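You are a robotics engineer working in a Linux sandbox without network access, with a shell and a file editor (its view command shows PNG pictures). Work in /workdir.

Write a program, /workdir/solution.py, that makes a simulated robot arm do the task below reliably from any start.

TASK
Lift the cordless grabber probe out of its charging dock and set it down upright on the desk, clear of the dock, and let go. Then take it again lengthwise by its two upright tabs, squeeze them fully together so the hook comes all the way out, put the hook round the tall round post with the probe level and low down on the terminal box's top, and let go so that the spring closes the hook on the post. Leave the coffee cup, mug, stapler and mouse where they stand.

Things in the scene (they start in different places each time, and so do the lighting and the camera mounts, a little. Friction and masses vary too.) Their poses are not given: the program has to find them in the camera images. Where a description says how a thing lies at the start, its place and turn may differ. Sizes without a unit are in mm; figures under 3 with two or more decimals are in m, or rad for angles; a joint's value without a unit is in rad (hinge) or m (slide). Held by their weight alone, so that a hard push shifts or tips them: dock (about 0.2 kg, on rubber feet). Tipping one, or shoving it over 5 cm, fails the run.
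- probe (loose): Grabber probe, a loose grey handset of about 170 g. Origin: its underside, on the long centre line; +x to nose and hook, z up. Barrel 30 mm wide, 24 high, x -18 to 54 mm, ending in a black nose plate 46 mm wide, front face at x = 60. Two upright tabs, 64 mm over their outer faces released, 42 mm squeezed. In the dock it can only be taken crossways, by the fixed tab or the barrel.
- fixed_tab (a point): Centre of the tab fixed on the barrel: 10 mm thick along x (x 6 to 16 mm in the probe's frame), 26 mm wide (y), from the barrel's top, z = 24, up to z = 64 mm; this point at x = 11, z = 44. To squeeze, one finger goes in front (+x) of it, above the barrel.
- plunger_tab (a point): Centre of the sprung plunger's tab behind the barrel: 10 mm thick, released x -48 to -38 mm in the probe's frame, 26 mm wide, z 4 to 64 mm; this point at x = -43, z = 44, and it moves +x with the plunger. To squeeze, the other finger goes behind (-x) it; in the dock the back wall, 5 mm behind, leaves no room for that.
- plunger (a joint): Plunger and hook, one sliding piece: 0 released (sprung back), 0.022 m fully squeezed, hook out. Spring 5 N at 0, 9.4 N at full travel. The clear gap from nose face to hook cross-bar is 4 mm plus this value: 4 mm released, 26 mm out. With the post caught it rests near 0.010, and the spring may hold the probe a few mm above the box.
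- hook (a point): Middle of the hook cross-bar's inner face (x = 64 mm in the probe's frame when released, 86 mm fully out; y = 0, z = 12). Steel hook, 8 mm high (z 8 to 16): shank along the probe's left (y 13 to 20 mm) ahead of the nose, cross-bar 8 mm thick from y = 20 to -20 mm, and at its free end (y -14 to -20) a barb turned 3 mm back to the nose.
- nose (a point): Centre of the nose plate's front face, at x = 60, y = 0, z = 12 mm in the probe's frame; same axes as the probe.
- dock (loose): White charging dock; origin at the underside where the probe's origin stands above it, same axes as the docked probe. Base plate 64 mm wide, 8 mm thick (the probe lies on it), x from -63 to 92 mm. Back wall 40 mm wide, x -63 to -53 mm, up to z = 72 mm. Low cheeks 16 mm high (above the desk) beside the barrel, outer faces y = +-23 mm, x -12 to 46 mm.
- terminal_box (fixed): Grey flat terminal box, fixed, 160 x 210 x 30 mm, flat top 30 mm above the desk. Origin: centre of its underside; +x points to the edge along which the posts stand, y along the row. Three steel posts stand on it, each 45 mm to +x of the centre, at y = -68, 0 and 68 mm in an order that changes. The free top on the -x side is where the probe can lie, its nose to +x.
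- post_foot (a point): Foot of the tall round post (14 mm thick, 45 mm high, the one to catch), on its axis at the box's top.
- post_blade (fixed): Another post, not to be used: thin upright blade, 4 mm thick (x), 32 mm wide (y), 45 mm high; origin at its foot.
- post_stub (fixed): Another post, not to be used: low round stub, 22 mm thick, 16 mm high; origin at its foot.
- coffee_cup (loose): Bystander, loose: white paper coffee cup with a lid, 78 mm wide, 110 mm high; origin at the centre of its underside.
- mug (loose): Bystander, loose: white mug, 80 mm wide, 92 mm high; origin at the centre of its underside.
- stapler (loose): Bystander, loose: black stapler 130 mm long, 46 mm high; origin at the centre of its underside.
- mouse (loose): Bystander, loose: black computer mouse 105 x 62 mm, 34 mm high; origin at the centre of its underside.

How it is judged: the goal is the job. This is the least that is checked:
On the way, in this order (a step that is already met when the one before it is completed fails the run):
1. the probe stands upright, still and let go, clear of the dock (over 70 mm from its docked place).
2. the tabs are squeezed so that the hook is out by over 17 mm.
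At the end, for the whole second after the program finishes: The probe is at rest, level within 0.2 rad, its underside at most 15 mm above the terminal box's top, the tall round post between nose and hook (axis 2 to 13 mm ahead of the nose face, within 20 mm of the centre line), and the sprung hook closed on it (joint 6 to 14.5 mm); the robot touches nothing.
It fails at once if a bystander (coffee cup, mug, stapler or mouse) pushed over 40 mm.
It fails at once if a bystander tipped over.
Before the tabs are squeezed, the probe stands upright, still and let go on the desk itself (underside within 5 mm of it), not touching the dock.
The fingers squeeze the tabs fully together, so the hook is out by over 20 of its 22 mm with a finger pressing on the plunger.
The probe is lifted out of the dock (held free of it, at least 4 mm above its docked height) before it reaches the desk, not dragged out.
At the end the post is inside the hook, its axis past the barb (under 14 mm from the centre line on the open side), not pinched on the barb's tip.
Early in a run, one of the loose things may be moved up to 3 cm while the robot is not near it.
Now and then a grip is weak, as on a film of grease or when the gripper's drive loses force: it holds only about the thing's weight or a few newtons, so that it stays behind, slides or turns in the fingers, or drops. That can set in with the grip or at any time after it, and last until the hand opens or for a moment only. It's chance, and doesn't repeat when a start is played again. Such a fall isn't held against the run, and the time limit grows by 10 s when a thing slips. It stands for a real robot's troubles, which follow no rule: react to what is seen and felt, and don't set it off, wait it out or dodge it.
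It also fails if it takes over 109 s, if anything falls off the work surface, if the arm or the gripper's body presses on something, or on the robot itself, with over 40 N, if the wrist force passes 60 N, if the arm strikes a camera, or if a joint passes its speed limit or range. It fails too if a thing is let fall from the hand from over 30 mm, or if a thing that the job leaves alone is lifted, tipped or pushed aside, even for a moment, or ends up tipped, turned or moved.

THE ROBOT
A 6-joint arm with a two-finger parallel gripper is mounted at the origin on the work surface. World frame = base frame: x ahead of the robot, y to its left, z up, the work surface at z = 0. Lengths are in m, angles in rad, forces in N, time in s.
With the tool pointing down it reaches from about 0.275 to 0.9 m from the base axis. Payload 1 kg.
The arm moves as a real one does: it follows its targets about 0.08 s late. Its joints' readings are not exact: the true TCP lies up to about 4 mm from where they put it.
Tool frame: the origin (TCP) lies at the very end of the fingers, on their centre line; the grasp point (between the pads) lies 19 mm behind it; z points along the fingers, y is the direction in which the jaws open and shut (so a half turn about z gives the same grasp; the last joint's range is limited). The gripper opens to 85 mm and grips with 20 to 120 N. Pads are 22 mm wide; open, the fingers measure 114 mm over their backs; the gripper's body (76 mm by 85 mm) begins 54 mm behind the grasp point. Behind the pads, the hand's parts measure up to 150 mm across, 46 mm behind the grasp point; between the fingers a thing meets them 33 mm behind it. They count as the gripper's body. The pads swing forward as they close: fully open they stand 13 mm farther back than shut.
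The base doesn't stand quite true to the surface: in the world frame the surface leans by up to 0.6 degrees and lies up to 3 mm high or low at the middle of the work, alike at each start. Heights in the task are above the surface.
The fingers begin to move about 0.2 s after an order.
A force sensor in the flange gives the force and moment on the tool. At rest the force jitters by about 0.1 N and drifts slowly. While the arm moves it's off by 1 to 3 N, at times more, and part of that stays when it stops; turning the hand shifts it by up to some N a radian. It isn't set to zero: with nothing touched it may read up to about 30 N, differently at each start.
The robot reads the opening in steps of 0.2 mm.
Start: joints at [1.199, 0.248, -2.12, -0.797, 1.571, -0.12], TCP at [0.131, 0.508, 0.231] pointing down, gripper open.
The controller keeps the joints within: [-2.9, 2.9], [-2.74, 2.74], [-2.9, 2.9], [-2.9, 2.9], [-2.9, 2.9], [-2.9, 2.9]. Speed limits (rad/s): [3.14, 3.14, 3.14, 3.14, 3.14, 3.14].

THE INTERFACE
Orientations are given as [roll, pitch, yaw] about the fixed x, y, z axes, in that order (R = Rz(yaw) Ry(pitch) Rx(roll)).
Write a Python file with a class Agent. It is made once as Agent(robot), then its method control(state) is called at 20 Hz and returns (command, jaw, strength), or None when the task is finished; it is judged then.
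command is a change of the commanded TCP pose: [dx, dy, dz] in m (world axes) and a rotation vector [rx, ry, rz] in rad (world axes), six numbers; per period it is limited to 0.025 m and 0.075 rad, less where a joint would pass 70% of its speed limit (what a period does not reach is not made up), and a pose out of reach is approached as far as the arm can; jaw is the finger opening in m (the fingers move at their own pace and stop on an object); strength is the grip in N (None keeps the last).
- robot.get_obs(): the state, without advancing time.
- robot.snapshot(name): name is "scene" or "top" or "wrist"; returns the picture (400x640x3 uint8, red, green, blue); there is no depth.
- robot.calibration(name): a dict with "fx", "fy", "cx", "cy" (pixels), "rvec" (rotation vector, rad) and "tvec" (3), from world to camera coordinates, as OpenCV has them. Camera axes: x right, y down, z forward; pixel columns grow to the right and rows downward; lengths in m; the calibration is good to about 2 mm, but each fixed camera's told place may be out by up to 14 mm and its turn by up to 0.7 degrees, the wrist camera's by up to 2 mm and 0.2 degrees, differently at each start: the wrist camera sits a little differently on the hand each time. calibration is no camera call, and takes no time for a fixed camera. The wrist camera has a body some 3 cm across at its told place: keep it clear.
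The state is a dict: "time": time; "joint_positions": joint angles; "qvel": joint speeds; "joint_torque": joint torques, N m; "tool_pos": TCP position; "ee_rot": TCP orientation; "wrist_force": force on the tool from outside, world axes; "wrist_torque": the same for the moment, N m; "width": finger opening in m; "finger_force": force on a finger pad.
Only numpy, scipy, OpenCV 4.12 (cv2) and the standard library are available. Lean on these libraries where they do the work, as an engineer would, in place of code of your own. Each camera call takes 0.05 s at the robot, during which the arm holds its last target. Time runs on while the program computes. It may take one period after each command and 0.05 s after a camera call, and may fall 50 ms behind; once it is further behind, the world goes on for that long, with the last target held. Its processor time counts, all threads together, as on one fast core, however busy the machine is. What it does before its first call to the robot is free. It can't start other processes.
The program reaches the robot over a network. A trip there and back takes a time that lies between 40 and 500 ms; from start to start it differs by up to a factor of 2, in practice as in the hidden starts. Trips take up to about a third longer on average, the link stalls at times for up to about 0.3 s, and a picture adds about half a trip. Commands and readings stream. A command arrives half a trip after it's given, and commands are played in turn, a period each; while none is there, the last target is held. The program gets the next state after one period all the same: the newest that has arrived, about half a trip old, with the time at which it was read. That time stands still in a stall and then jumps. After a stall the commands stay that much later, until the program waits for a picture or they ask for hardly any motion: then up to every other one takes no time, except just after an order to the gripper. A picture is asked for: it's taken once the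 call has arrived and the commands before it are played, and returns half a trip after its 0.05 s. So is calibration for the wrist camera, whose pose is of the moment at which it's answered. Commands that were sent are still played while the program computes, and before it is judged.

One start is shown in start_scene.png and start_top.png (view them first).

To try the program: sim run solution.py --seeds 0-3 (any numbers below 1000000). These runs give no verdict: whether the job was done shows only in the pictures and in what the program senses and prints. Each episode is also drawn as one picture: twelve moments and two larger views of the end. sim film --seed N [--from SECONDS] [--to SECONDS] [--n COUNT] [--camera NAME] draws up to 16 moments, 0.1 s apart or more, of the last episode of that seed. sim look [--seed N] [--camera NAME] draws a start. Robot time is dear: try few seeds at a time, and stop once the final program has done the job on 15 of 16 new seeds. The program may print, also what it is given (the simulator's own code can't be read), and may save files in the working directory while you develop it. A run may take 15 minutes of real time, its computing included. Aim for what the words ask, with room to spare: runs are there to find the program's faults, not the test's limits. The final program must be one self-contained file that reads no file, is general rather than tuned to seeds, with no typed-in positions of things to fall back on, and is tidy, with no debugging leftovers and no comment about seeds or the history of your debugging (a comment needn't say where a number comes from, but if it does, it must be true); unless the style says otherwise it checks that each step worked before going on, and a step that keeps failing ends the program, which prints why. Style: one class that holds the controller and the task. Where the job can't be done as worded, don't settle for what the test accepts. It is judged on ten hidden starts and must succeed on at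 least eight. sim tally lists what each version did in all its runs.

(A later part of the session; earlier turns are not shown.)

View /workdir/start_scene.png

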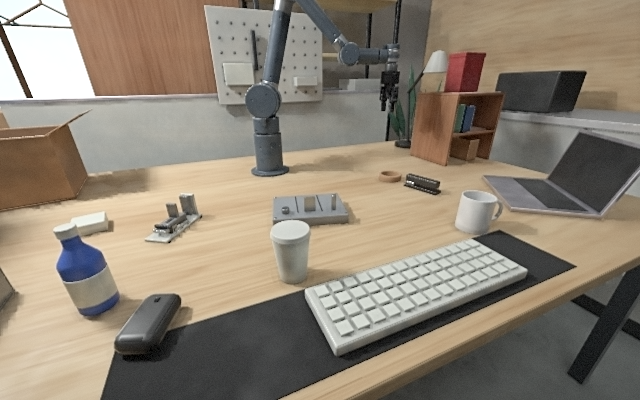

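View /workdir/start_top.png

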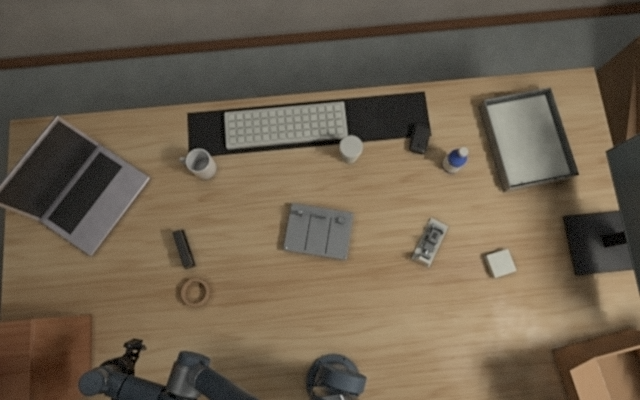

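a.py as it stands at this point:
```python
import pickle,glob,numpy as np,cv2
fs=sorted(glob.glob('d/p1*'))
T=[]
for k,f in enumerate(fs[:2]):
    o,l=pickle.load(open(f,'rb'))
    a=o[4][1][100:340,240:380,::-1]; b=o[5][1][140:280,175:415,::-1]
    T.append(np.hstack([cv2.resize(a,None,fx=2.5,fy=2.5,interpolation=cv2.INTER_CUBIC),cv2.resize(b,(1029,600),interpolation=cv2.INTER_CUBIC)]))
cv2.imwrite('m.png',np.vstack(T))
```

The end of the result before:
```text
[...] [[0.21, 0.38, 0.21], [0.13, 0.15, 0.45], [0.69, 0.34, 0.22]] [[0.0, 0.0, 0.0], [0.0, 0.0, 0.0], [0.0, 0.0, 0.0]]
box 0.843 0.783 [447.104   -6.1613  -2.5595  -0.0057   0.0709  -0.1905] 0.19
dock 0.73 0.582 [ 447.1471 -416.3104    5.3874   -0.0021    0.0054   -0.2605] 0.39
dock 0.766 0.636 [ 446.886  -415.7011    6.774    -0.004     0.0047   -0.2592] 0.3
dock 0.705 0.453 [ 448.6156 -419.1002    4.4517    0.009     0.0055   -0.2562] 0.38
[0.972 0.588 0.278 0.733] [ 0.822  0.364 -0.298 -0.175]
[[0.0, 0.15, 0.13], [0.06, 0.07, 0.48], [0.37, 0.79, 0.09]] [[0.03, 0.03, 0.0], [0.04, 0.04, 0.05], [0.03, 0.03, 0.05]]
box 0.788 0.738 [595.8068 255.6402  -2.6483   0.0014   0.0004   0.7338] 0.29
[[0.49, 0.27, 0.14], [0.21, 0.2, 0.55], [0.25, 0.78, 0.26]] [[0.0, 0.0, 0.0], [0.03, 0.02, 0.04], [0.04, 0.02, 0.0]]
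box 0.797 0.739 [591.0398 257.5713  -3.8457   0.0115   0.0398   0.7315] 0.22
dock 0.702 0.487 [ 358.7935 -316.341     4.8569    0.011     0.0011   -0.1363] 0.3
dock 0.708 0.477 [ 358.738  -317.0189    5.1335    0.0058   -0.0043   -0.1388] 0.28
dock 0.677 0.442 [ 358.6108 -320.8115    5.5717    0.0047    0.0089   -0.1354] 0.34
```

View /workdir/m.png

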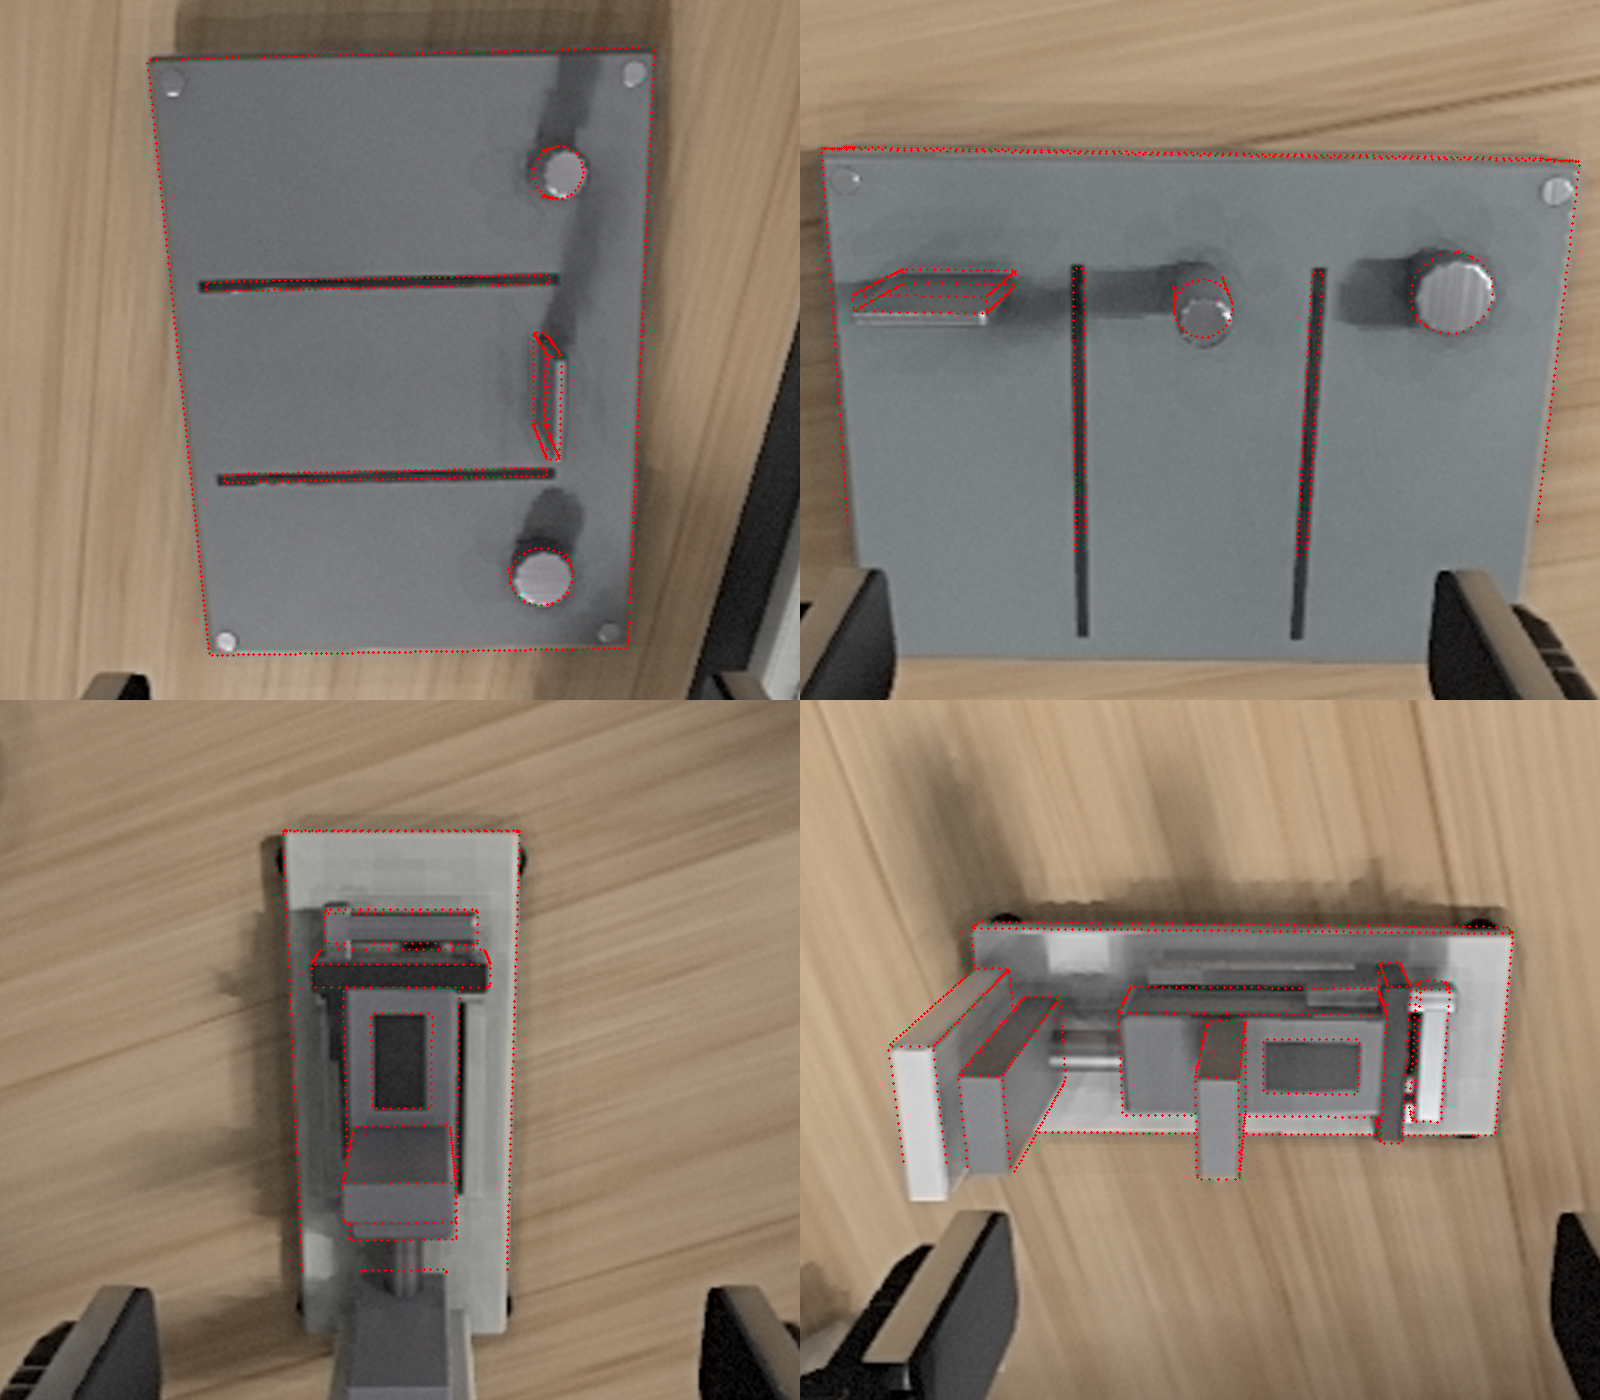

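```bash
cd /workdir; cat > solution.py <<'E'
"""Take the grabber probe from its dock, stand it on the desk, and hook it on the tall post.

The top camera gives rough places and a map of the free desk. Every pose that the hand
acts on comes from fitting an edge model to a wrist picture. The task is a generator that
yields one command per period. Poses are 4x4 matrices in the world frame.
"""
import itertools
from types import SimpleNamespace

import cv2
import numpy as np
from scipy.optimize import least_squares
from scipy.spatial.transform import Rotation

MM = 1e-3
PERIOD = 0.05

# Shapes, as blocks (x0, x1, y0, y1, z0, z1). Very thin blocks are dark markings.
# The dock is given in the frame of the docked probe.
BODY = MM * np.array([(-18, 54, -15, 15, 0, 24), (54, 60, -23, 23, 0, 24),
                      (6, 16, -13, 13, 24, 64), (21, 47, -8, 8, 24, 24.1)])
SLIDER = MM * np.array([(-48, -38, -13, 13, 4, 64), (64, 72, -20, 20, 8, 16)])
DOCK = MM * np.array([(-63, 92, -32, 32, -8, 0), (-63, -53, -20, 20, 0, 64)])
BOX = MM * np.array([(-79.5, 79.5, -104.5, 104.5, 0, 30), (-68, 48, 32.3, 35.7, 30, 30.1),
                     (-68, 48, -35.7, -32.3, 30, 30.1)])
BOX_TOP, POST_TOP, DOCK_PLATE = 30 * MM, 75 * MM, 8 * MM
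POST_X, POST_YS = 45 * MM, (-68 * MM, 0.0, 68 * MM)
POST_KINDS = ("tall", "blade", "stub")
TRAVEL = 22 * MM

# Points in the probe's frame.
CROSS_GRIP = MM * np.array([11, 0, 31])
LENGTH_GRIP = MM * np.array([-16, 0, 31])
HOOK_MIDDLE = MM * np.array([73, 0, 12])

OPEN, CROSS_OPEN, TAB_WIDTH, SQUEEZED = 85 * MM, 56 * MM, 26 * MM, 42 * MM
STRENGTH = 45.0
FREE_SPEED, CARRY_SPEED = 0.40, 0.14
CRUISE_HEIGHT = 0.20
TOUCH_FORCE = 4.0
ATTEMPTS = 4

# The plan view of the desk: cell size, corner and number of cells along x and y.
CELL, PLAN_CORNER, PLAN_SIZE = 5 * MM, np.array([0.1, -0.75]), (160, 300)

# How far a fit may stray from its start: shifts along, and turns about, the thing's axes.
FLAT = (0.01, 0.01, 0.005, 0.0005, 0.0005, 0.1)
FREE = (0.005, 0.005, 0.005, 0.02, 0.02, 0.05)
GOOD_FIT = 0.5


class Agent:
    def __init__(self, robot):
        cv2.setNumThreads(1)
        self.robot = robot
        self.state = None
        self.target = None      # commanded TCP pose
        self.jaw = OPEN
        self.held_width = None  # opening expected while the probe is in the hand
        self.in_hand = None     # probe pose in the tool frame
        self.mount = None       # wrist camera pose in the tool frame
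        self.lens = None
        self.steps = self.task()

    def control(self, state):
        self.state = state
        try:
            return next(self.steps, None)
        except RuntimeError as reason:
            self.say(f"giving up: {reason}")
            return None

    def say(self, text):
        print(f"{self.state['time']:5.1f} s  {text}")

    # ---------------------------------------------------------------- task

    def task(self):
        self.target = self.tool()
        box, dock = self.survey()
        yield from self.find_box(box)
        probe = yield from self.find_docked_probe(dock)
        spot = self.choose_spot(dock)

        for _ in range(ATTEMPTS):
            placed, probe = yield from self.move_to_desk(probe, spot)
            probe = yield from self.find_probe(probe)
            if placed and self.stands_on_desk(probe):
                break
            self.say("the probe is not yet set down on the desk")
        else:
            raise RuntimeError("could not set the probe down on the desk")
        self.say("the probe stands on the desk")

        for _ in range(ATTEMPTS):
            probe = yield from self.hook_on_post(probe)
            probe = yield from self.find_probe(probe)
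            if self.is_hooked(probe):
                break
            self.say("the probe is not yet on the post")
        else:
            raise RuntimeError("could not hook the probe on the post")
        self.say("done: the hook is closed on the tall post")

    def find_box(self, rough):
        """Measure the box, tell which way it faces and which post is which."""
        for turn, height in ((0, CRUISE_HEIGHT), (-np.pi / 2, CRUISE_HEIGHT), (0, 0.15)):
            yaw = self.side_yaw(rough) + turn
            yield from self.glide(self.hand_pose((*rough[:2, 3], height), yaw))
            view = yield from self.look()
            quality, box = self.fit(view, rough, BOX, 45 * MM, 0.08)
            options = []
            for facing in (box, box @ self.pose(turn=(0, 0, np.pi))):
                scores = self.post_scores(view, facing)
                options += [(scores[range(3), order].sum(), order, facing)
                            for order in itertools.permutations(range(3))]
            score, order, self.box = max(options, key=lambda o: o[0])
            rival = max(o[0] for o in options if o[1][0] != order[0] or o[2] is not self.box)
            self.posts = {kind: POST_YS[k] for kind, k in zip(POST_KINDS, order)}
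            self.say(f"box fit {quality:.2f}, tall post at y = {self.posts['tall'] / MM:.0f} mm,"
                     f" margin {score - rival:.2f}")
            if quality > GOOD_FIT and score - rival > 0.2:
                self.measure_box(view)
                self.box_error = self.box[:2, 3] - rough[:2, 3]
                return
        raise RuntimeError("could not make out the terminal box and its posts")

    def find_docked_probe(self, rough):
        blocks = np.vstack([self.probe_blocks(0), DOCK])
        centre = self.pose((-DOCK[0, :2].mean(), 0, DOCK_PLATE))
        for height in (0.16, CRUISE_HEIGHT):
            yield from self.glide(self.hand_pose((*rough[:2, 3], height), self.cross_yaw(rough)))
            view = yield from self.look()
            quality, self.dock = max(
                (self.fit(view, rough @ self.pose(turn=(0, 0, facing)) @ centre, blocks, 64 * MM, 0.2)
                 for facing in (0, np.pi)), key=lambda f: f[0])
            self.say(f"dock fit {quality:.2f}")
            if quality > GOOD_FIT:
                self.desk = self.dock[2, 3] - DOCK_PLATE
                return self.dock
        raise RuntimeError("could not make out the probe in its dock")

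    def move_to_desk(self, probe, spot):
        """Carry the probe crossways to the spot. Returns success and where the probe should be."""
        yaw = self.cross_yaw(probe)
        self.jaw = CROSS_OPEN
        yield from self.glide(self.hand_pose(self.apply(probe, CROSS_GRIP) + (0, 0, 55 * MM), yaw))
        view = yield from self.look()
        quality, seen = self.fit(view, probe, self.probe_blocks(0), 36 * MM, 0.12)
        if quality < GOOD_FIT:
            return False, probe
        probe = seen
        grasp = self.hand_pose(self.apply(probe, CROSS_GRIP), self.cross_yaw(probe))
        if not (yield from self.take(probe, grasp, TAB_WIDTH)):
            return False, probe

        floor = probe[2, 3]
        lifted = self.level(probe, self.desk + 27 * MM)
        held = (yield from self.carry(lifted)) and (yield from self.check_hold(0))
        if held:
            floor = self.desk
            for waypoint in self.desk_route(probe, spot):
                held = held and (yield from self.carry(self.level(waypoint, lifted[2, 3])))
            held = held and (yield from self.check_hold(0))
        yield from self.put_down(floor, sure=held)
        held = held and self.holding()
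        return held, (yield from self.let_go(CROSS_OPEN, floor))

    def hook_on_post(self, probe):
        """Squeeze the tabs, lower the hook round the post and let go. Returns the expected pose."""
        grip = LENGTH_GRIP + (self.plunger / 2, 0, 0)
        grasp = self.hand_pose(self.apply(probe, grip), self.side_yaw(probe))
        squeezed = probe @ self.pose((-(TRAVEL - self.plunger) / 2, 0, 0))
        if not (yield from self.take(squeezed, grasp, SQUEEZED)):
            return probe

        floor = probe[2, 3]
        high = self.box[2, 3] + POST_TOP + 8 * MM
        held = (yield from self.carry(self.level(squeezed, high))) and (yield from self.check_hold(TRAVEL))
        if held:
            floor = self.box[2, 3] + BOX_TOP
            held = (yield from self.carry(self.level(self.hooked_pose(), high))) and (yield from self.thread_hook())
            floor = self.floor_under(self.target @ self.in_hand)
        yield from self.put_down(floor, sure=held)
        return (yield from self.let_go(OPEN, floor))

    def thread_hook(self):
        """From above the post, line the hook up with it and lower it until just over the box."""
        for _ in range(ATTEMPTS):
            steady = yield from self.check_hold(TRAVEL)
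            if not self.holding():
                return False
            probe = self.target @ self.in_hand
            self.measure_box(self.view, [(probe, self.probe_blocks(TRAVEL))])
            goal = self.hooked_pose()
            miss = self.apply(goal, HOOK_MIDDLE) - self.apply(probe, HOOK_MIDDLE)
            self.say(f"hook to post {np.round(miss / MM, 1)} mm")
            if self.in_hand_fit < GOOD_FIT:
                return False
            shifted = self.target.copy()
            shifted[:2, 3] += miss[:2]
            yield from self.glide(shifted, CARRY_SPEED)
            if steady and np.hypot(*miss[:2]) < 2 * MM:
                break
        else:
            return False
        start = self.target
        if (yield from self.lower(-miss[2] - 5 * MM, lead=8 * MM)) and self.target[2, 3] > start[2, 3] + miss[2] + 25 * MM:
            self.say("the hook met something on the way down")
            yield from self.glide(start, CARRY_SPEED)
            yield from self.glide(start @ self.pose() , CARRY_SPEED)
            return False
        return (yield from self.check_hold(TRAVEL))

    def hooked_pose(self):
        """The squeezed probe lying on the box with the tall post in the middle of its hook."""
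        return self.box @ self.pose((POST_X - HOOK_MIDDLE[0], self.posts["tall"], BOX_TOP))

    def is_hooked(self, probe):
        self.measure_box(self.view, [(probe, self.probe_blocks(self.plunger))])
        x, y, z = self.apply(np.linalg.inv(probe) @ self.box, np.array([POST_X, self.posts["tall"], BOX_TOP]))
        self.say(f"post at {np.round(np.array([x, y, z]) / MM, 1)} mm in the probe's frame,"
                 f" plunger at {self.plunger / MM:.0f} mm")
        return (62 * MM < x < 73 * MM and abs(y) < 11 * MM and abs(z) < 10 * MM
                and 6 * MM < self.plunger < 14 * MM and self.tilt(probe) < 0.15)

    def stands_on_desk(self, probe):
        away = np.linalg.norm(probe[:2, 3] - self.dock[:2, 3])
        return away > 80 * MM and abs(probe[2, 3] - self.desk) < 6 * MM and self.tilt(probe) < 0.1

    def floor_under(self, probe):
        x, y, _ = self.apply(np.linalg.inv(self.box), probe[:3, 3])
        return self.box[2, 3] + BOX_TOP if abs(x) < BOX[0, 1] and abs(y) < BOX[0, 3] else self.desk

    def find_probe(self, guess):
        """Look down on the free probe from the side from which it is taken lengthwise."""
        self.jaw = OPEN
        for height, reach, turn in ((90 * MM, 16 * MM, 0.12), (130 * MM, 70 * MM, 0.8)):
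            above = self.apply(guess, LENGTH_GRIP * (1, 1, 0)) + (0, 0, height)
            yield from self.glide(self.hand_pose(above, self.side_yaw(guess)))
            view = yield from self.look()
            quality, probe = self.fit(view, guess, BODY, reach, turn)
            self.plunger = self.read_plunger(view, probe)
            blocks = self.probe_blocks(self.plunger)
            quality, probe = self.refine(view, probe, self.seen_edges(view, probe, blocks), FREE)
            self.say(f"probe fit {quality:.2f}")
            if quality > GOOD_FIT:
                return probe
        raise RuntimeError("lost sight of the probe, or it has fallen over")

    # ---------------------------------------------------------------- handling

    def take(self, probe, grasp, width):
        """Come down on the probe and close on it; probe is its pose once gripped."""
        above = grasp.copy()
        above[2, 3] = max(self.target[2, 3] - 10 * MM, grasp[2, 3] + 40 * MM)
        yield from self.glide(above, CARRY_SPEED)
        blocked = yield from self.lower(above[2, 3] - grasp[2, 3], lead=15 * MM, force=8.0)
        opening = self.jaw
        if not blocked:
            yield from self.move_jaw(0.0)
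            self.say(f"gripped at {self.state['width'] / MM:.1f} mm")
            self.held_width = width
            if self.holding():
                self.in_hand = np.linalg.inv(self.target) @ probe
                return True
            self.held_width = None
            yield from self.move_jaw(opening)
        self.say("the grasp failed")
        yield from self.glide(above, CARRY_SPEED)
        return False

    def holding(self):
        return abs(self.state["width"] - self.held_width) < 2 * MM

    def carry(self, probe):
        """Move the held probe to a pose; stops short and returns False if the grip is lost."""
        hand = probe @ np.linalg.inv(self.in_hand)
        yield from self.glide(self.hand_pose(hand[:3, 3], self.yaw(hand)), CARRY_SPEED, self.holding)
        return self.holding()

    def check_hold(self, plunger):
        """Measure the probe in the hand; True if it has not slid or turned there."""
        view = yield from self.look()
        if not self.holding():
            self.say(f"the opening changed to {self.state['width'] / MM:.1f} mm")
            return False
        expected = view.tool @ self.in_hand
        blocks = self.probe_blocks(plunger)
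        self.in_hand_fit, probe = self.refine(view, expected, self.seen_edges(view, expected, blocks), FREE)
        slid = np.linalg.norm(self.apply(probe, CROSS_GRIP) - self.apply(expected, CROSS_GRIP))
        self.say(f"in hand: fit {self.in_hand_fit:.2f}, moved {slid / MM:.1f} mm, tilt {self.tilt(probe):.2f}")
        if self.in_hand_fit < GOOD_FIT:
            return False
        self.in_hand = np.linalg.inv(view.tool) @ probe
        return slid < 5 * MM and self.tilt(probe) < 0.1

    def put_down(self, floor, sure):
        """Lower the probe until it is felt to touch; one that may have slid down needs more care."""
        if self.state["width"] < self.held_width / 2:
            return
        gap = (self.target @ self.in_hand)[2, 3] - floor
        margin = 4 * MM if sure else 35 * MM
        if gap > margin + 2 * MM:
            yield from self.glide(self.pose((0, 0, margin - gap)) @ self.target, CARRY_SPEED)
            gap = margin
        touched = yield from self.lower(gap + 4 * MM, lead=2 * MM if sure else 4 * MM)
        height = (self.target @ self.in_hand)[2, 3] - floor
        self.say(f"{'touched' if touched else 'no touch'} at {height / MM:.1f} mm")

    def let_go(self, opening, floor):
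        """Open the hand and rise clear of the tabs. Returns where the probe is expected."""
        probe = self.level(self.target @ self.in_hand, floor)
        if self.state["width"] > self.held_width / 2:
            for self.jaw in np.arange(self.state["width"], opening, 2.5 * MM):
                yield self.command()
            yield from self.move_jaw(opening)
        self.held_width = None
        rise = max(0.0, floor + 90 * MM - self.target[2, 3])
        yield from self.glide(self.pose((0, 0, rise)) @ self.target, 0.2)
        return probe

    # ---------------------------------------------------------------- motion

    def tool(self):
        return self.pose(self.state["tool_pos"], Rotation.from_euler("xyz", self.state["ee_rot"]).as_rotvec())

    def command(self, pose=None):
        """One period's command, which takes the target to the pose."""
        if pose is None:
            return np.zeros(6), self.jaw, STRENGTH
        turn = Rotation.from_matrix(pose[:3, :3] @ self.target[:3, :3].T).as_rotvec()
        shift = pose[:3, 3] - self.target[:3, 3]
        self.target = pose
        return np.r_[shift, turn], self.jaw, STRENGTH

    def glide(self, goal, speed=FREE_SPEED, going=lambda: True):
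        """Move in a straight line, turning the way that keeps the last joint in range."""
        start = self.target
        shift = goal[:3, 3] - start[:3, 3]
        spin = self.unwound_yaw(goal) - self.unwound_yaw(start)
        spun = self.pose(turn=(0, 0, spin)) @ start
        lean = Rotation.from_matrix(spun[:3, :3].T @ goal[:3, :3]).as_rotvec()
        duration = 1.5 * max(np.linalg.norm(shift) / speed, abs(spin) / min(1.2, 5 * speed), 0.2)
        for t in np.linspace(0, 1, int(duration / PERIOD) + 2)[1:]:
            if not going():
                return
            s = t * t * (3 - 2 * t)
            pose = self.pose(turn=(0, 0, s * spin)) @ start @ self.pose(turn=s * lean)
            pose[:3, 3] = start[:3, 3] + s * shift
            yield self.command(pose)

    def settle(self):
        """Wait until the readings, which come late, show the arm at its target."""
        for _ in range(30):
            near = np.linalg.norm(self.state["tool_pos"] - self.target[:3, 3]) < 1 * MM
            if near and np.abs(self.state["qvel"]).max() < 0.03:
                return
            yield self.command()

    def lower(self, distance, lead, force=TOUCH_FORCE):
        """Go down until something pushes back, and return whether it did.

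        The target never runs more than lead below the last reported height, which bounds
        the push however late the readings are.
        """
        yield from self.settle()
        rest = self.state["wrist_force"][2]
        end = self.target[2, 3] - distance
        waited = 0
        while waited < 30:
            z = self.state["tool_pos"][2]
            if self.state["wrist_force"][2] - rest > force:
                yield self.command(self.pose((0, 0, np.clip(z - self.target[2, 3], 0, lead))) @ self.target)
                return True
            if z < end + 0.7 * MM:
                break
            step = np.clip(self.target[2, 3] - max(end, z - lead), 0, lead / 7)
            waited = 0 if step > 0.02 * MM else waited + 1
            yield self.command(self.pose((0, 0, -step)) @ self.target)
        return False

    def move_jaw(self, opening):
        """Order an opening and wait until the fingers are there or stand pressing on something."""
        self.jaw = opening
        last, since = self.state["width"], self.state["time"]
        for _ in range(60):
            yield self.command()
            width, now = self.state["width"], self.state["time"]
            if abs(width - last) > 0.3 * MM:
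                last, since = width, now
            pressing = opening < width and self.state["finger_force"] > 12 and now - since > 0.2
            if pressing or abs(width - opening) < 1.5 * MM:
                return

    def hand_pose(self, position, yaw):
        return self.pose(position, (0, 0, yaw)) @ self.pose(turn=(np.pi, 0, 0))

    def unwound_yaw(self, pose):
        """The yaw counted from the arm's bearing, as the last joint sees it, plus that bearing."""
        bearing = np.arctan2(pose[1, 3], pose[0, 3])
        return bearing + self.wrap(self.yaw(pose) - bearing)

    def cross_yaw(self, thing):
        """Hand yaw with the jaws across the thing, the camera ahead if the last joint allows."""
        return self.reachable_yaw(thing, 0)

    def side_yaw(self, thing):
        """Hand yaw with the jaws along the thing, the camera on its left if the last joint allows."""
        return self.reachable_yaw(thing, np.pi / 2)

    def reachable_yaw(self, thing, offset):
        yaw = self.yaw(thing) + offset
        return yaw if abs(self.wrap(yaw - np.arctan2(thing[1, 3], thing[0, 3]))) < 2.6 else yaw + np.pi

    # ---------------------------------------------------------------- the desk from above

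    def survey(self):
        """Find the box and the dock roughly, and map what else stands on the desk."""
        image = self.robot.snapshot("top")
        lens, camera = self.read_calibration("top")
        cells = np.array([(CELL, 0, PLAN_CORNER[0]), (0, CELL, PLAN_CORNER[1]), (0, 0, 25 * MM), (0, 0, 1)])
        plan = cv2.warpPerspective(image, lens @ np.linalg.inv(camera)[:3] @ cells, PLAN_SIZE,
                                   flags=cv2.INTER_LINEAR | cv2.WARP_INVERSE_MAP,
                                   borderMode=cv2.BORDER_REPLICATE).astype(np.float32)
        warmth = (plan[..., 0] - plan[..., 2]) / (plan[..., 0] + plan[..., 2] + 10)
        light = plan.mean(2) / np.median(plan.mean(2))
        not_wood = np.clip((np.median(warmth) - warmth - 0.05) / 0.08, 0, 1)
        pale = not_wood * np.clip((light - 0.4) / 0.1, 0, 1)
        detail = np.abs(light - cv2.GaussianBlur(light, (0, 0), 2)) > 0.1
        self.occupied = cv2.medianBlur(np.uint8((not_wood > 0.5) | detail), 3)
        return (self.find_rectangle(pale, not_wood, BOX[0], "terminal box"),
                self.find_rectangle(pale, not_wood, DOCK[0], "dock"))

    def find_rectangle(self, pale, not_wood, block, name):
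        """The pose of a pale rectangle with wood all round it, up to a half turn."""
        half = (block[1:4:2] - block[0:4:2]) / 2
        n = int(np.hypot(*half) / CELL) + 5
        u, v = CELL * np.mgrid[-n:n + 1, -n:n + 1][::-1]
        found = []
        for yaw in np.radians(np.arange(-90, 90, 5)):
            c, s = np.cos(yaw), np.sin(yaw)
            outside = np.maximum(abs(c * u + s * v) - half[0], abs(c * v - s * u) - half[1])
            inner, ring = np.float32(outside < 0), np.float32((outside > 4 * MM) & (outside < 18 * MM))
            match = cv2.filter2D(pale, -1, inner / inner.sum()) - cv2.filter2D(not_wood, -1, ring / ring.sum())
            _, score, _, cell = cv2.minMaxLoc(match)
            found.append((score, cell, yaw))
        score, cell, yaw = max(found)
        if score < 0.5:
            raise RuntimeError(f"the top camera does not show the {name}")
        return self.pose((*(PLAN_CORNER + CELL * np.array(cell)), 0), (0, 0, yaw))

    def desk_route(self, probe, spot):
        """Out of the dock sideways, past its back wall, and then straight to the spot."""
        x, y, _ = self.apply(np.linalg.inv(self.dock), probe[:3, 3])
        side = np.sign(self.apply(np.linalg.inv(self.dock), spot[:3, 3])[1]) * 65 * MM
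        return [self.dock @ self.pose((x, side, 0)), spot] if abs(y) < abs(side) else [spot]

    def choose_spot(self, rough_dock):
        """A place beside the dock with room round it and a short, free way there and on to the box."""
        xy = PLAN_CORNER + CELL * np.dstack(np.meshgrid(*map(np.arange, PLAN_SIZE)))
        grid = np.dstack([xy, np.zeros(xy.shape[:2])])
        in_dock = abs(self.apply(np.linalg.inv(rough_dock), grid)[..., :2]) < (110 * MM, 60 * MM)
        in_box = abs(self.apply(np.linalg.inv(self.box), grid + (*self.box_error, 0))[..., :2]) < (110 * MM, 135 * MM)
        others = self.occupied & ~in_dock.all(2)
        room_low, room_high = (CELL * cv2.distanceTransform(np.uint8(m == 0), cv2.DIST_L2, 5)
                               for m in (others, others & ~in_box.all(2)))
        spine = MM * np.array([(x, 0, 0) for x in (-60, -20, 20, 60, 90)])

        def room(distances, a, b):
            points = np.linspace(self.apply(a, spine), self.apply(b, spine), 8)[..., :2] - self.box_error
            cell = np.clip(np.round((points - PLAN_CORNER) / CELL).astype(int), 0, np.array(PLAN_SIZE) - 1)
            return distances[cell[..., 1], cell[..., 0]].min()

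        goal, options = self.hooked_pose(), []
        for x, y, side in itertools.product(np.arange(-0.2, 0.11, 0.02), np.arange(0.11, 0.22, 0.02), (1, -1)):
            spot = self.dock @ self.pose((x, side * y, 0))
            if not 0.36 < np.hypot(*spot[:2, 3]) < 0.72:
                continue
            beside = self.desk_route(self.dock, spot)[0]
            clear = min(room(room_low, spot, spot) - 30 * MM, room(room_low, beside, spot), 80 * MM)
            onward = min(room(room_high, spot, goal), 80 * MM)
            length = np.linalg.norm(spot[:2, 3] - beside[:2, 3]) + 0.5 * np.linalg.norm(spot[:2, 3] - goal[:2, 3])
            options.append((clear + 0.5 * onward - 0.1 * length, clear, spot))
        _, clear, spot = max(options, key=lambda o: o[0], default=(0, 0, None))
        if clear < 35 * MM:
            raise RuntimeError("there is no free place on the desk beside the dock")
        self.say(f"place on the desk {np.round(spot[:2, 3], 3)}, room {clear / MM:.0f} mm")
        return spot

    # ---------------------------------------------------------------- wrist camera

    def read_calibration(self, name):
        c = self.robot.calibration(name)
        lens = np.array([(c["fx"], 0, c["cx"]), (0, c["fy"], c["cy"]), (0, 0, 1)])
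        return lens, np.linalg.inv(self.pose(c["tvec"], c["rvec"]))

    def look(self):
        """Take a wrist picture at rest, and bring the target in line with where the arm stands."""
        for _ in range(6):
            yield self.command()
        image = self.robot.snapshot("wrist")
        if self.mount is None:
            self.lens, camera = self.read_calibration("wrist")
        self.state = self.robot.get_obs()
        self.target = self.tool()
        if self.mount is None:
            self.mount = np.linalg.inv(self.target) @ camera
        self.view = self.make_view(image, self.target, self.state["width"])
        return self.view

    def make_view(self, image, tool, width):
        """A picture as the slopes (d/du, d/dv) of its log brightness and of its red to blue ratio."""
        rgb = cv2.GaussianBlur(image.astype(np.float32), (0, 0), 0.7) + 12
        channels = np.dstack([np.log(rgb.mean(2)), 2 * np.log(rgb[..., 0] / rgb[..., 2])])
        slopes = np.dstack([cv2.Sobel(channels, -1, dx, 1 - dx, scale=1 / 8) for dx in (1, 0)])
        return SimpleNamespace(slopes=slopes, tool=tool, camera=tool @ self.mount,
                               hand=self.hand_blocks(width), edge_maps=None)

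    def fit(self, view, guess, blocks, reach, turn):
        """Search for a flat-lying shape round a guess. Returns the fit's quality and the pose."""
        steps = np.arange(-reach, reach + MM, 2 * MM)
        shifts = np.array([(x, y, 0) for x in steps for y in steps])
        starts = [guess @ self.pose(turn=(0, 0, a)) for a in np.linspace(-turn, turn, 2 * round(turn / 0.04) + 1)]
        return self.search(view, starts, shifts @ guess[:3, :3].T, blocks, FLAT)

    def search(self, view, starts, shifts, blocks, freedom):
        """Try every start at every shift (world axes), then refine the three best."""
        if view.edge_maps is None:
            angles = np.arange(8, dtype=np.float32) * np.pi / 8
            contrasts = (self.contrast(view.slopes, np.cos(a), np.sin(a)) for a in angles)
            view.edge_maps = np.array([cv2.GaussianBlur(c / (c + 0.05), (0, 0), 1.5) for c in contrasts])
        _, rows, columns = view.edge_maps.shape
        projection = self.lens @ np.linalg.inv(view.camera)[:3]
        moves = np.float32(shifts @ projection[:, :3].T)
        found = []
        for start in starts:
            points, tangents = self.seen_edges(view, start, blocks)
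            every = len(points) // 100 + 1
            edges = points[::every], tangents[::every]
            _, normals = self.outline(view, start, edges)
            bins = np.round(np.arctan2(normals[:, 1], normals[:, 0]) / np.pi * 8).astype(int) % 8
            p = np.float32(self.apply(projection @ start, edges[0]))
            u, v, w = (p[:, k] + moves[:, k, None] for k in range(3))
            row, column = np.clip(v / w + 0.5, 0, rows - 1), np.clip(u / w + 0.5, 0, columns - 1)
            scores = view.edge_maps[bins, row.astype(int), column.astype(int)].sum(1) / max(len(p), 30)
            found.append((scores.max(), self.pose(shifts[scores.argmax()]) @ start))
        best = sorted(found, key=lambda f: -f[0])[:3]
        return max((self.refine(view, T, self.seen_edges(view, T, blocks), freedom) for _, T in best),
                   key=lambda f: f[0])

    def refine(self, view, start, edges, freedom):
        """Pull the model's edges onto the nearest picture edges. Returns quality and pose."""
        if len(edges[0]) < 8:
            return 0.0, start

        def moved(x):
            return start @ self.pose(*np.reshape(x * freedom, (2, 3)))

        x = np.zeros(6)
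        for window in (4, 3, 2, 1.5):
            pixels, normals = self.outline(view, moved(x), edges)
            offsets = np.arange(-window - 1, window + 1.1, 0.25)
            c = self.profiles(view, pixels, normals, offsets)
            peaks = (c[:, 1:-1] > c[:, :-2]) & (c[:, 1:-1] >= c[:, 2:])
            merit = peaks * (c / (c + 0.05) * np.exp(-0.5 * (offsets / window) ** 2))[:, 1:-1]
            matches = pixels + offsets[1:-1][merit.argmax(1), None] * normals
            weights = merit.max(1)

            def residuals(x):
                misses = ((self.project(view, moved(x), edges[0]) - matches) * normals).sum(1)
                return np.r_[weights * misses, x]

            x = least_squares(residuals, x, loss="soft_l1", f_scale=0.4, max_nfev=6).x
        return self.support(view, moved(x), edges), moved(x)

    def support(self, view, pose, edges):
        """From 0 to 1, how well the picture shows the model's edges."""
        if len(edges[0]) < 8:
            return 0.0
        c = self.profiles(view, *self.outline(view, pose, edges), np.array([-0.7, 0, 0.7])).max(1)
        return float(np.mean(c / (c + 0.03)))

    def read_plunger(self, view, probe):
        def quality(travel):
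            slider = self.block_edges(self.probe_blocks(travel)[len(BODY):])
            return self.support(view, probe, self.visible(view, probe, slider, self.probe_blocks(travel)))
        return max(np.arange(0, TRAVEL, MM), key=quality)

    def post_scores(self, view, box):
        """How well each kind of post (rows) fits each of the three places (columns)."""
        nudges = [box @ self.pose((x * MM, y * MM, 0)) for x in (-1.5, 0, 1.5) for y in (-1.5, 0, 1.5)]
        scores = np.zeros((3, 3))
        for (i, kind), (j, y) in itertools.product(enumerate(POST_KINDS), enumerate(POST_YS)):
            edges = self.visible(view, box, *self.post_shape(view, box, kind, y))
            scores[i, j] = max(self.support(view, nudged, edges) for nudged in nudges)
        return scores

    def measure_box(self, view, others=()):
        """Update the box's pose from a picture, using its posts as well as its outline."""
        _, box = self.fit(view, self.box, BOX, 10 * MM, 0.0)
        shapes = [(self.block_edges(BOX), BOX)] + [self.post_shape(view, box, *post) for post in self.posts.items()]
        edges = [np.vstack([shape[0][k] for shape in shapes]) for k in (0, 1)]
        blocks = np.vstack([shape[1] for shape in shapes])
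        quality, box = self.refine(view, box, self.visible(view, box, edges, blocks, others), FLAT)
        self.say(f"box {quality:.2f} moved {np.round((box - self.box)[:3, 3] / MM, 1)}")
        if quality > GOOD_FIT:
            self.box = box

    def project(self, view, pose, points):
        p = self.apply(np.linalg.inv(view.camera) @ pose, points) @ self.lens.T
        return p[:, :2] / p[:, 2:]

    def outline(self, view, pose, edges):
        """Pixels of the edge points, and the edges' unit normals in the picture."""
        points, tangents = edges
        pixels = self.project(view, pose, points)
        along = self.project(view, pose, points + 0.1 * MM * tangents) - pixels
        return pixels, along[:, ::-1] * (1, -1) / (np.linalg.norm(along, axis=1, keepdims=True) + 1e-12)

    def profiles(self, view, pixels, normals, offsets):
        at = np.float32(pixels[:, None] + offsets[:, None] * normals[:, None])
        return self.contrast(cv2.remap(view.slopes, at, None, cv2.INTER_LINEAR), normals[:, :1], normals[:, 1:])

    @staticmethod
    def contrast(slopes, nx, ny):
        """By how much the picture changes more across a line with this normal than along it."""
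        du, dv = slopes[..., :2], slopes[..., 2:]
        across, along = (np.hypot(du[..., 0] * a + dv[..., 0] * b, du[..., 1] * a + dv[..., 1] * b)
                         for a, b in ((nx, ny), (ny, -nx)))
        return np.maximum(across - along, 0)

    def seen_edges(self, view, pose, blocks):
        return self.visible(view, pose, self.block_edges(blocks), blocks)

    def visible(self, view, pose, edges, blocks, others=()):
        """The edge points in the picture and not hidden by the shape itself, the hand or others."""
        points, tangents = edges
        pixels = self.project(view, pose, points)
        keep = ((pixels > 4) & (pixels < np.array(view.slopes.shape[1::-1]) - 5)).all(1)
        for frame, solids in [(pose, blocks), (view.tool, view.hand), *others]:
            inverse = np.linalg.inv(frame)
            p = self.apply(inverse @ pose, points[keep])[:, None]
            rays = self.apply(inverse, view.camera[:3, 3]) - p + 1e-12
            solids = solids[solids[:, 5] - solids[:, 4] > MM]
            a, b = (solids[:, 0::2] + 0.1 * MM - p) / rays, (solids[:, 1::2] - 0.1 * MM - p) / rays
            enter, leave = np.minimum(a, b).max(2), np.maximum(a, b).min(2)
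            keep[keep] = ~((enter < leave) & (leave > 0)).any(1)
        return points[keep], tangents[keep]

    # ---------------------------------------------------------------- shapes and geometry

    @staticmethod
    def probe_blocks(travel):
        return np.vstack([BODY, SLIDER + (travel, travel, 0, 0, 0, 0)])

    @staticmethod
    def hand_blocks(width):
        """Blocks in the tool frame that cover what the wrist camera sees of the gripper."""
        w, back = width / 2 / MM, 13 * (width / OPEN) ** 2
        finger = [(-13, 13, w - 1.5, w + 13, -50 - back, 3 - back),
                  (-20, 20, w - 5, w + 20, -110, -38 - back),
                  (-15, 15, w, w + 45, -110, -45 - back)]
        mirrored = [(x0, x1, -y1, -y0, z0, z1) for x0, x1, y0, y1, z0, z1 in finger]
        return MM * np.array(finger + mirrored + [(-38, 38, -45, 45, -130, -96)])

    @staticmethod
    def block_edges(blocks):
        """Points along the blocks' edges, and the edges' directions."""
        points, tangents = [], []
        for low, high in zip(blocks[:, 0::2], blocks[:, 1::2]):
            marking = high[2] - low[2] < MM
            for axis in range(2 if marking else 3):
                length = high[axis] - low[axis]
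                n = int(np.clip(length / (2.5 * MM), 2, 30))
                b, c = (k for k in range(3) if k != axis)
                for u, v in itertools.product((low[b], high[b]), (high[c],) if marking else (low[c], high[c])):
                    p = np.empty((n, 3))
                    p[:, axis], p[:, b], p[:, c] = low[axis] + (np.arange(n) + 0.5) / n * length, u, v
                    points.append(p)
                    tangents.append(np.tile(np.eye(3)[axis], (n, 1)))
        return np.vstack(points), np.vstack(tangents)

    def post_shape(self, view, box, kind, y):
        """Edges of a post in the box's frame, and a block that stands for it in hiding things."""
        if kind == "blade":
            block = np.array([(POST_X - 2 * MM, POST_X + 2 * MM, y - 16 * MM, y + 16 * MM, BOX_TOP, POST_TOP)])
            return self.block_edges(block), block
        radius, top = (7 * MM, POST_TOP) if kind == "tall" else (11 * MM, BOX_TOP + 16 * MM)
        axis, up = np.array([POST_X, y, 0]), np.array([0, 0, 1])
        angles = np.linspace(0, 2 * np.pi, 32, endpoint=False)
        ring = np.c_[np.cos(angles), np.sin(angles), np.zeros_like(angles)]
        flank = np.cross(self.apply(np.linalg.inv(box), view.camera[:3, 3]) - axis, up)
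        flank *= radius / np.linalg.norm(flank)
        heights = np.arange(BOX_TOP + 2 * MM, top, 4 * MM)[:, None] * up
        points = axis + np.vstack([radius * ring + top * up, heights + flank, heights - flank])
        tangents = np.vstack([np.cross(up, ring), np.tile(up, (2 * len(heights), 1))])
        r = 0.7 * radius
        return (points, tangents), np.array([(POST_X - r, POST_X + r, y - r, y + r, BOX_TOP, top)])

    @staticmethod
    def pose(position=(0, 0, 0), turn=(0, 0, 0)):
        pose = np.eye(4)
        pose[:3, :3] = cv2.Rodrigues(np.array(turn, float))[0]
        pose[:3, 3] = position
        return pose

    def level(self, pose, height):
        return self.pose((*pose[:2, 3], height), (0, 0, self.yaw(pose)))

    @staticmethod
    def apply(pose, points):
        return points @ pose[:3, :3].T + pose[:3, 3]

    @staticmethod
    def yaw(pose):
        return np.arctan2(pose[1, 0], pose[0, 0])

    @staticmethod
    def tilt(pose):
        return np.arccos(np.clip(pose[2, 2], -1, 1))

    @staticmethod
    def wrap(angle):
        return (angle + np.pi) % (2 * np.pi) - np.pi
E
cat > mkdev.sh <<'E'
#!/bin/bash
# dev.py = solution.py + a recorder (+ optional extra code)
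cd /workdir
cat solution.py - ${1:-/dev/null} > dev.py <<'F'

import pickle, time as _t
Base = Agent
class Agent(Base):
    def __init__(s, robot):
        super().__init__(robot); s.log=[]; s.views=[]; s.fits=[]; s.said=[]
        s.name='%d'%(_t.time()*1000%1e9); print('rec',s.name)
    def say(s,t): s.said.append((s.state['time'],t)); super().say(t)
    def make_view(s,image,tool,width):
        s.views.append((s.state['time'],image,tool,width)); return super().make_view(image,tool,width)
    def refine(s,view,start,edges,freedom):
        q,T=super().refine(view,start,edges,freedom); s.fits.append((len(s.views)-1,q,T,edges[0])); return q,T
    def control(s,st):
        try: out=super().control(st)
        except Exception:
            import traceback; print(traceback.format_exc()); out=None
        s.log.append((st,s.target,s.jaw))
        if out is None or len(s.log)%300==0:
            pickle.dump(dict(log=s.log,views=s.views,fits=s.fits,said=s.said,mount=s.mount,lens=s.lens,occ=getattr(s,'occupied',None),posts=getattr(s,'posts',None)),open(f'/workdir/d/r_{s.name}.pk','wb'))
        return out
F
E
chmod +x mkdev.sh; ./mkdev.sh
cat > t2.py <<'E'
import pickle,glob,time,itertools
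from solution import *
np.set_printoptions(precision=4,suppress=True)
class R:
    def snapshot(s,n): return s.im
    def calibration(s,n): return s.c
tiles=[]
def drain(g):
    try:
        while True: next(g)
    except StopIteration as e: return e.value
for f in sorted(glob.glob('d/p1*')):
    o,l=pickle.load(open(f,'rb'));r=R();a=Agent(r);r.im,r.c=o[0][1:3];a.state=o[0][3]
    t=time.time();b,d=a.survey();print(time.time()-t);a.target=a.tool()
    for k in (2,1,3):
        r.im,r.c=o[k][1:3];r.get_obs=lambda:o[k][3];t=time.time()
        if k<3: drain(a.find_box(b))
        else: drain(a.find_docked_probe(d))
        print(time.time()-t)
    t=time.time();sp=a.choose_spot(d);print(time.time()-t)
    m=a.occupied*255;cv2.circle(m,tuple(((sp[:2,3]-PLAN_CORNER)/CELL).astype(int)),3,128,-1);tiles.append(m)
ims=[]
for k in (1,6):
    im=o[k][1][...,::-1].copy();v=a.make_view(im,np.eye(4),o[k][3]['width'])
    for p in a.project(v,np.eye(4),a.block_edges(v.hand)[0]): cv2.circle(im,tuple(p.astype(int)),1,(0,0,255),-1)
    ims.append(im)
cv2.imwrite('m.png',np.vstack([np.hstack(ims),cv2.resize(cv2.cvtColor(np.hstack(tiles),8),(1280,800))]))
E
OMP_NUM_THREADS=1 python3 t2.py
```

View /workdir/m.png

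```text
0.7831776142120361
  8.2 s  box fit 0.83, tall post at y = 68 mm, margin 0.56
  8.2 s  box 0.74 moved [-0.3 -0.1 -0.4]
0.4338972568511963
  4.8 s  box fit 0.83, tall post at y = 68 mm, margin 0.74
  4.8 s  box 0.76 moved [ 0.2 -0.2 -0.6]
0.2681269645690918
 10.6 s  dock fit 0.71
0.5183699131011963
 10.6 s  place on the desk [ 0.489 -0.34 ], room 60 mm
0.04875683784484863
0.5597782135009766
  8.0 s  box fit 0.83, tall post at y = 0 mm, margin 0.64
  8.0 s  box 0.71 moved [-0.6  0.1 -0.5]
0.3783688545227051
  4.5 s  box fit 0.83, tall post at y = 0 mm, margin 0.58
  4.5 s  box 0.71 moved [0.2 0.1 0.4]
0.30132532119750977
 10.9 s  dock fit 0.71
0.6658356189727783
 10.9 s  place on the desk [ 0.475 -0.31 ], room 80 mm
0.03580975532531738
0.48049163818359375
  7.4 s  box fit 0.79, tall post at y = -68 mm, margin 0.76
  7.4 s  box 0.72 moved [ 0.2  0.2 -0.1]
0.24730563163757324
  4.0 s  box fit 0.80, tall post at y = -68 mm, margin 0.75
  4.0 s  box 0.71 moved [0.2 0.2 0.2]
0.219482421875
 11.1 s  dock fit 0.69
0.46013903617858887
 11.1 s  place on the desk [ 0.373 -0.208], room 80 mm
0.04767775535583496
```

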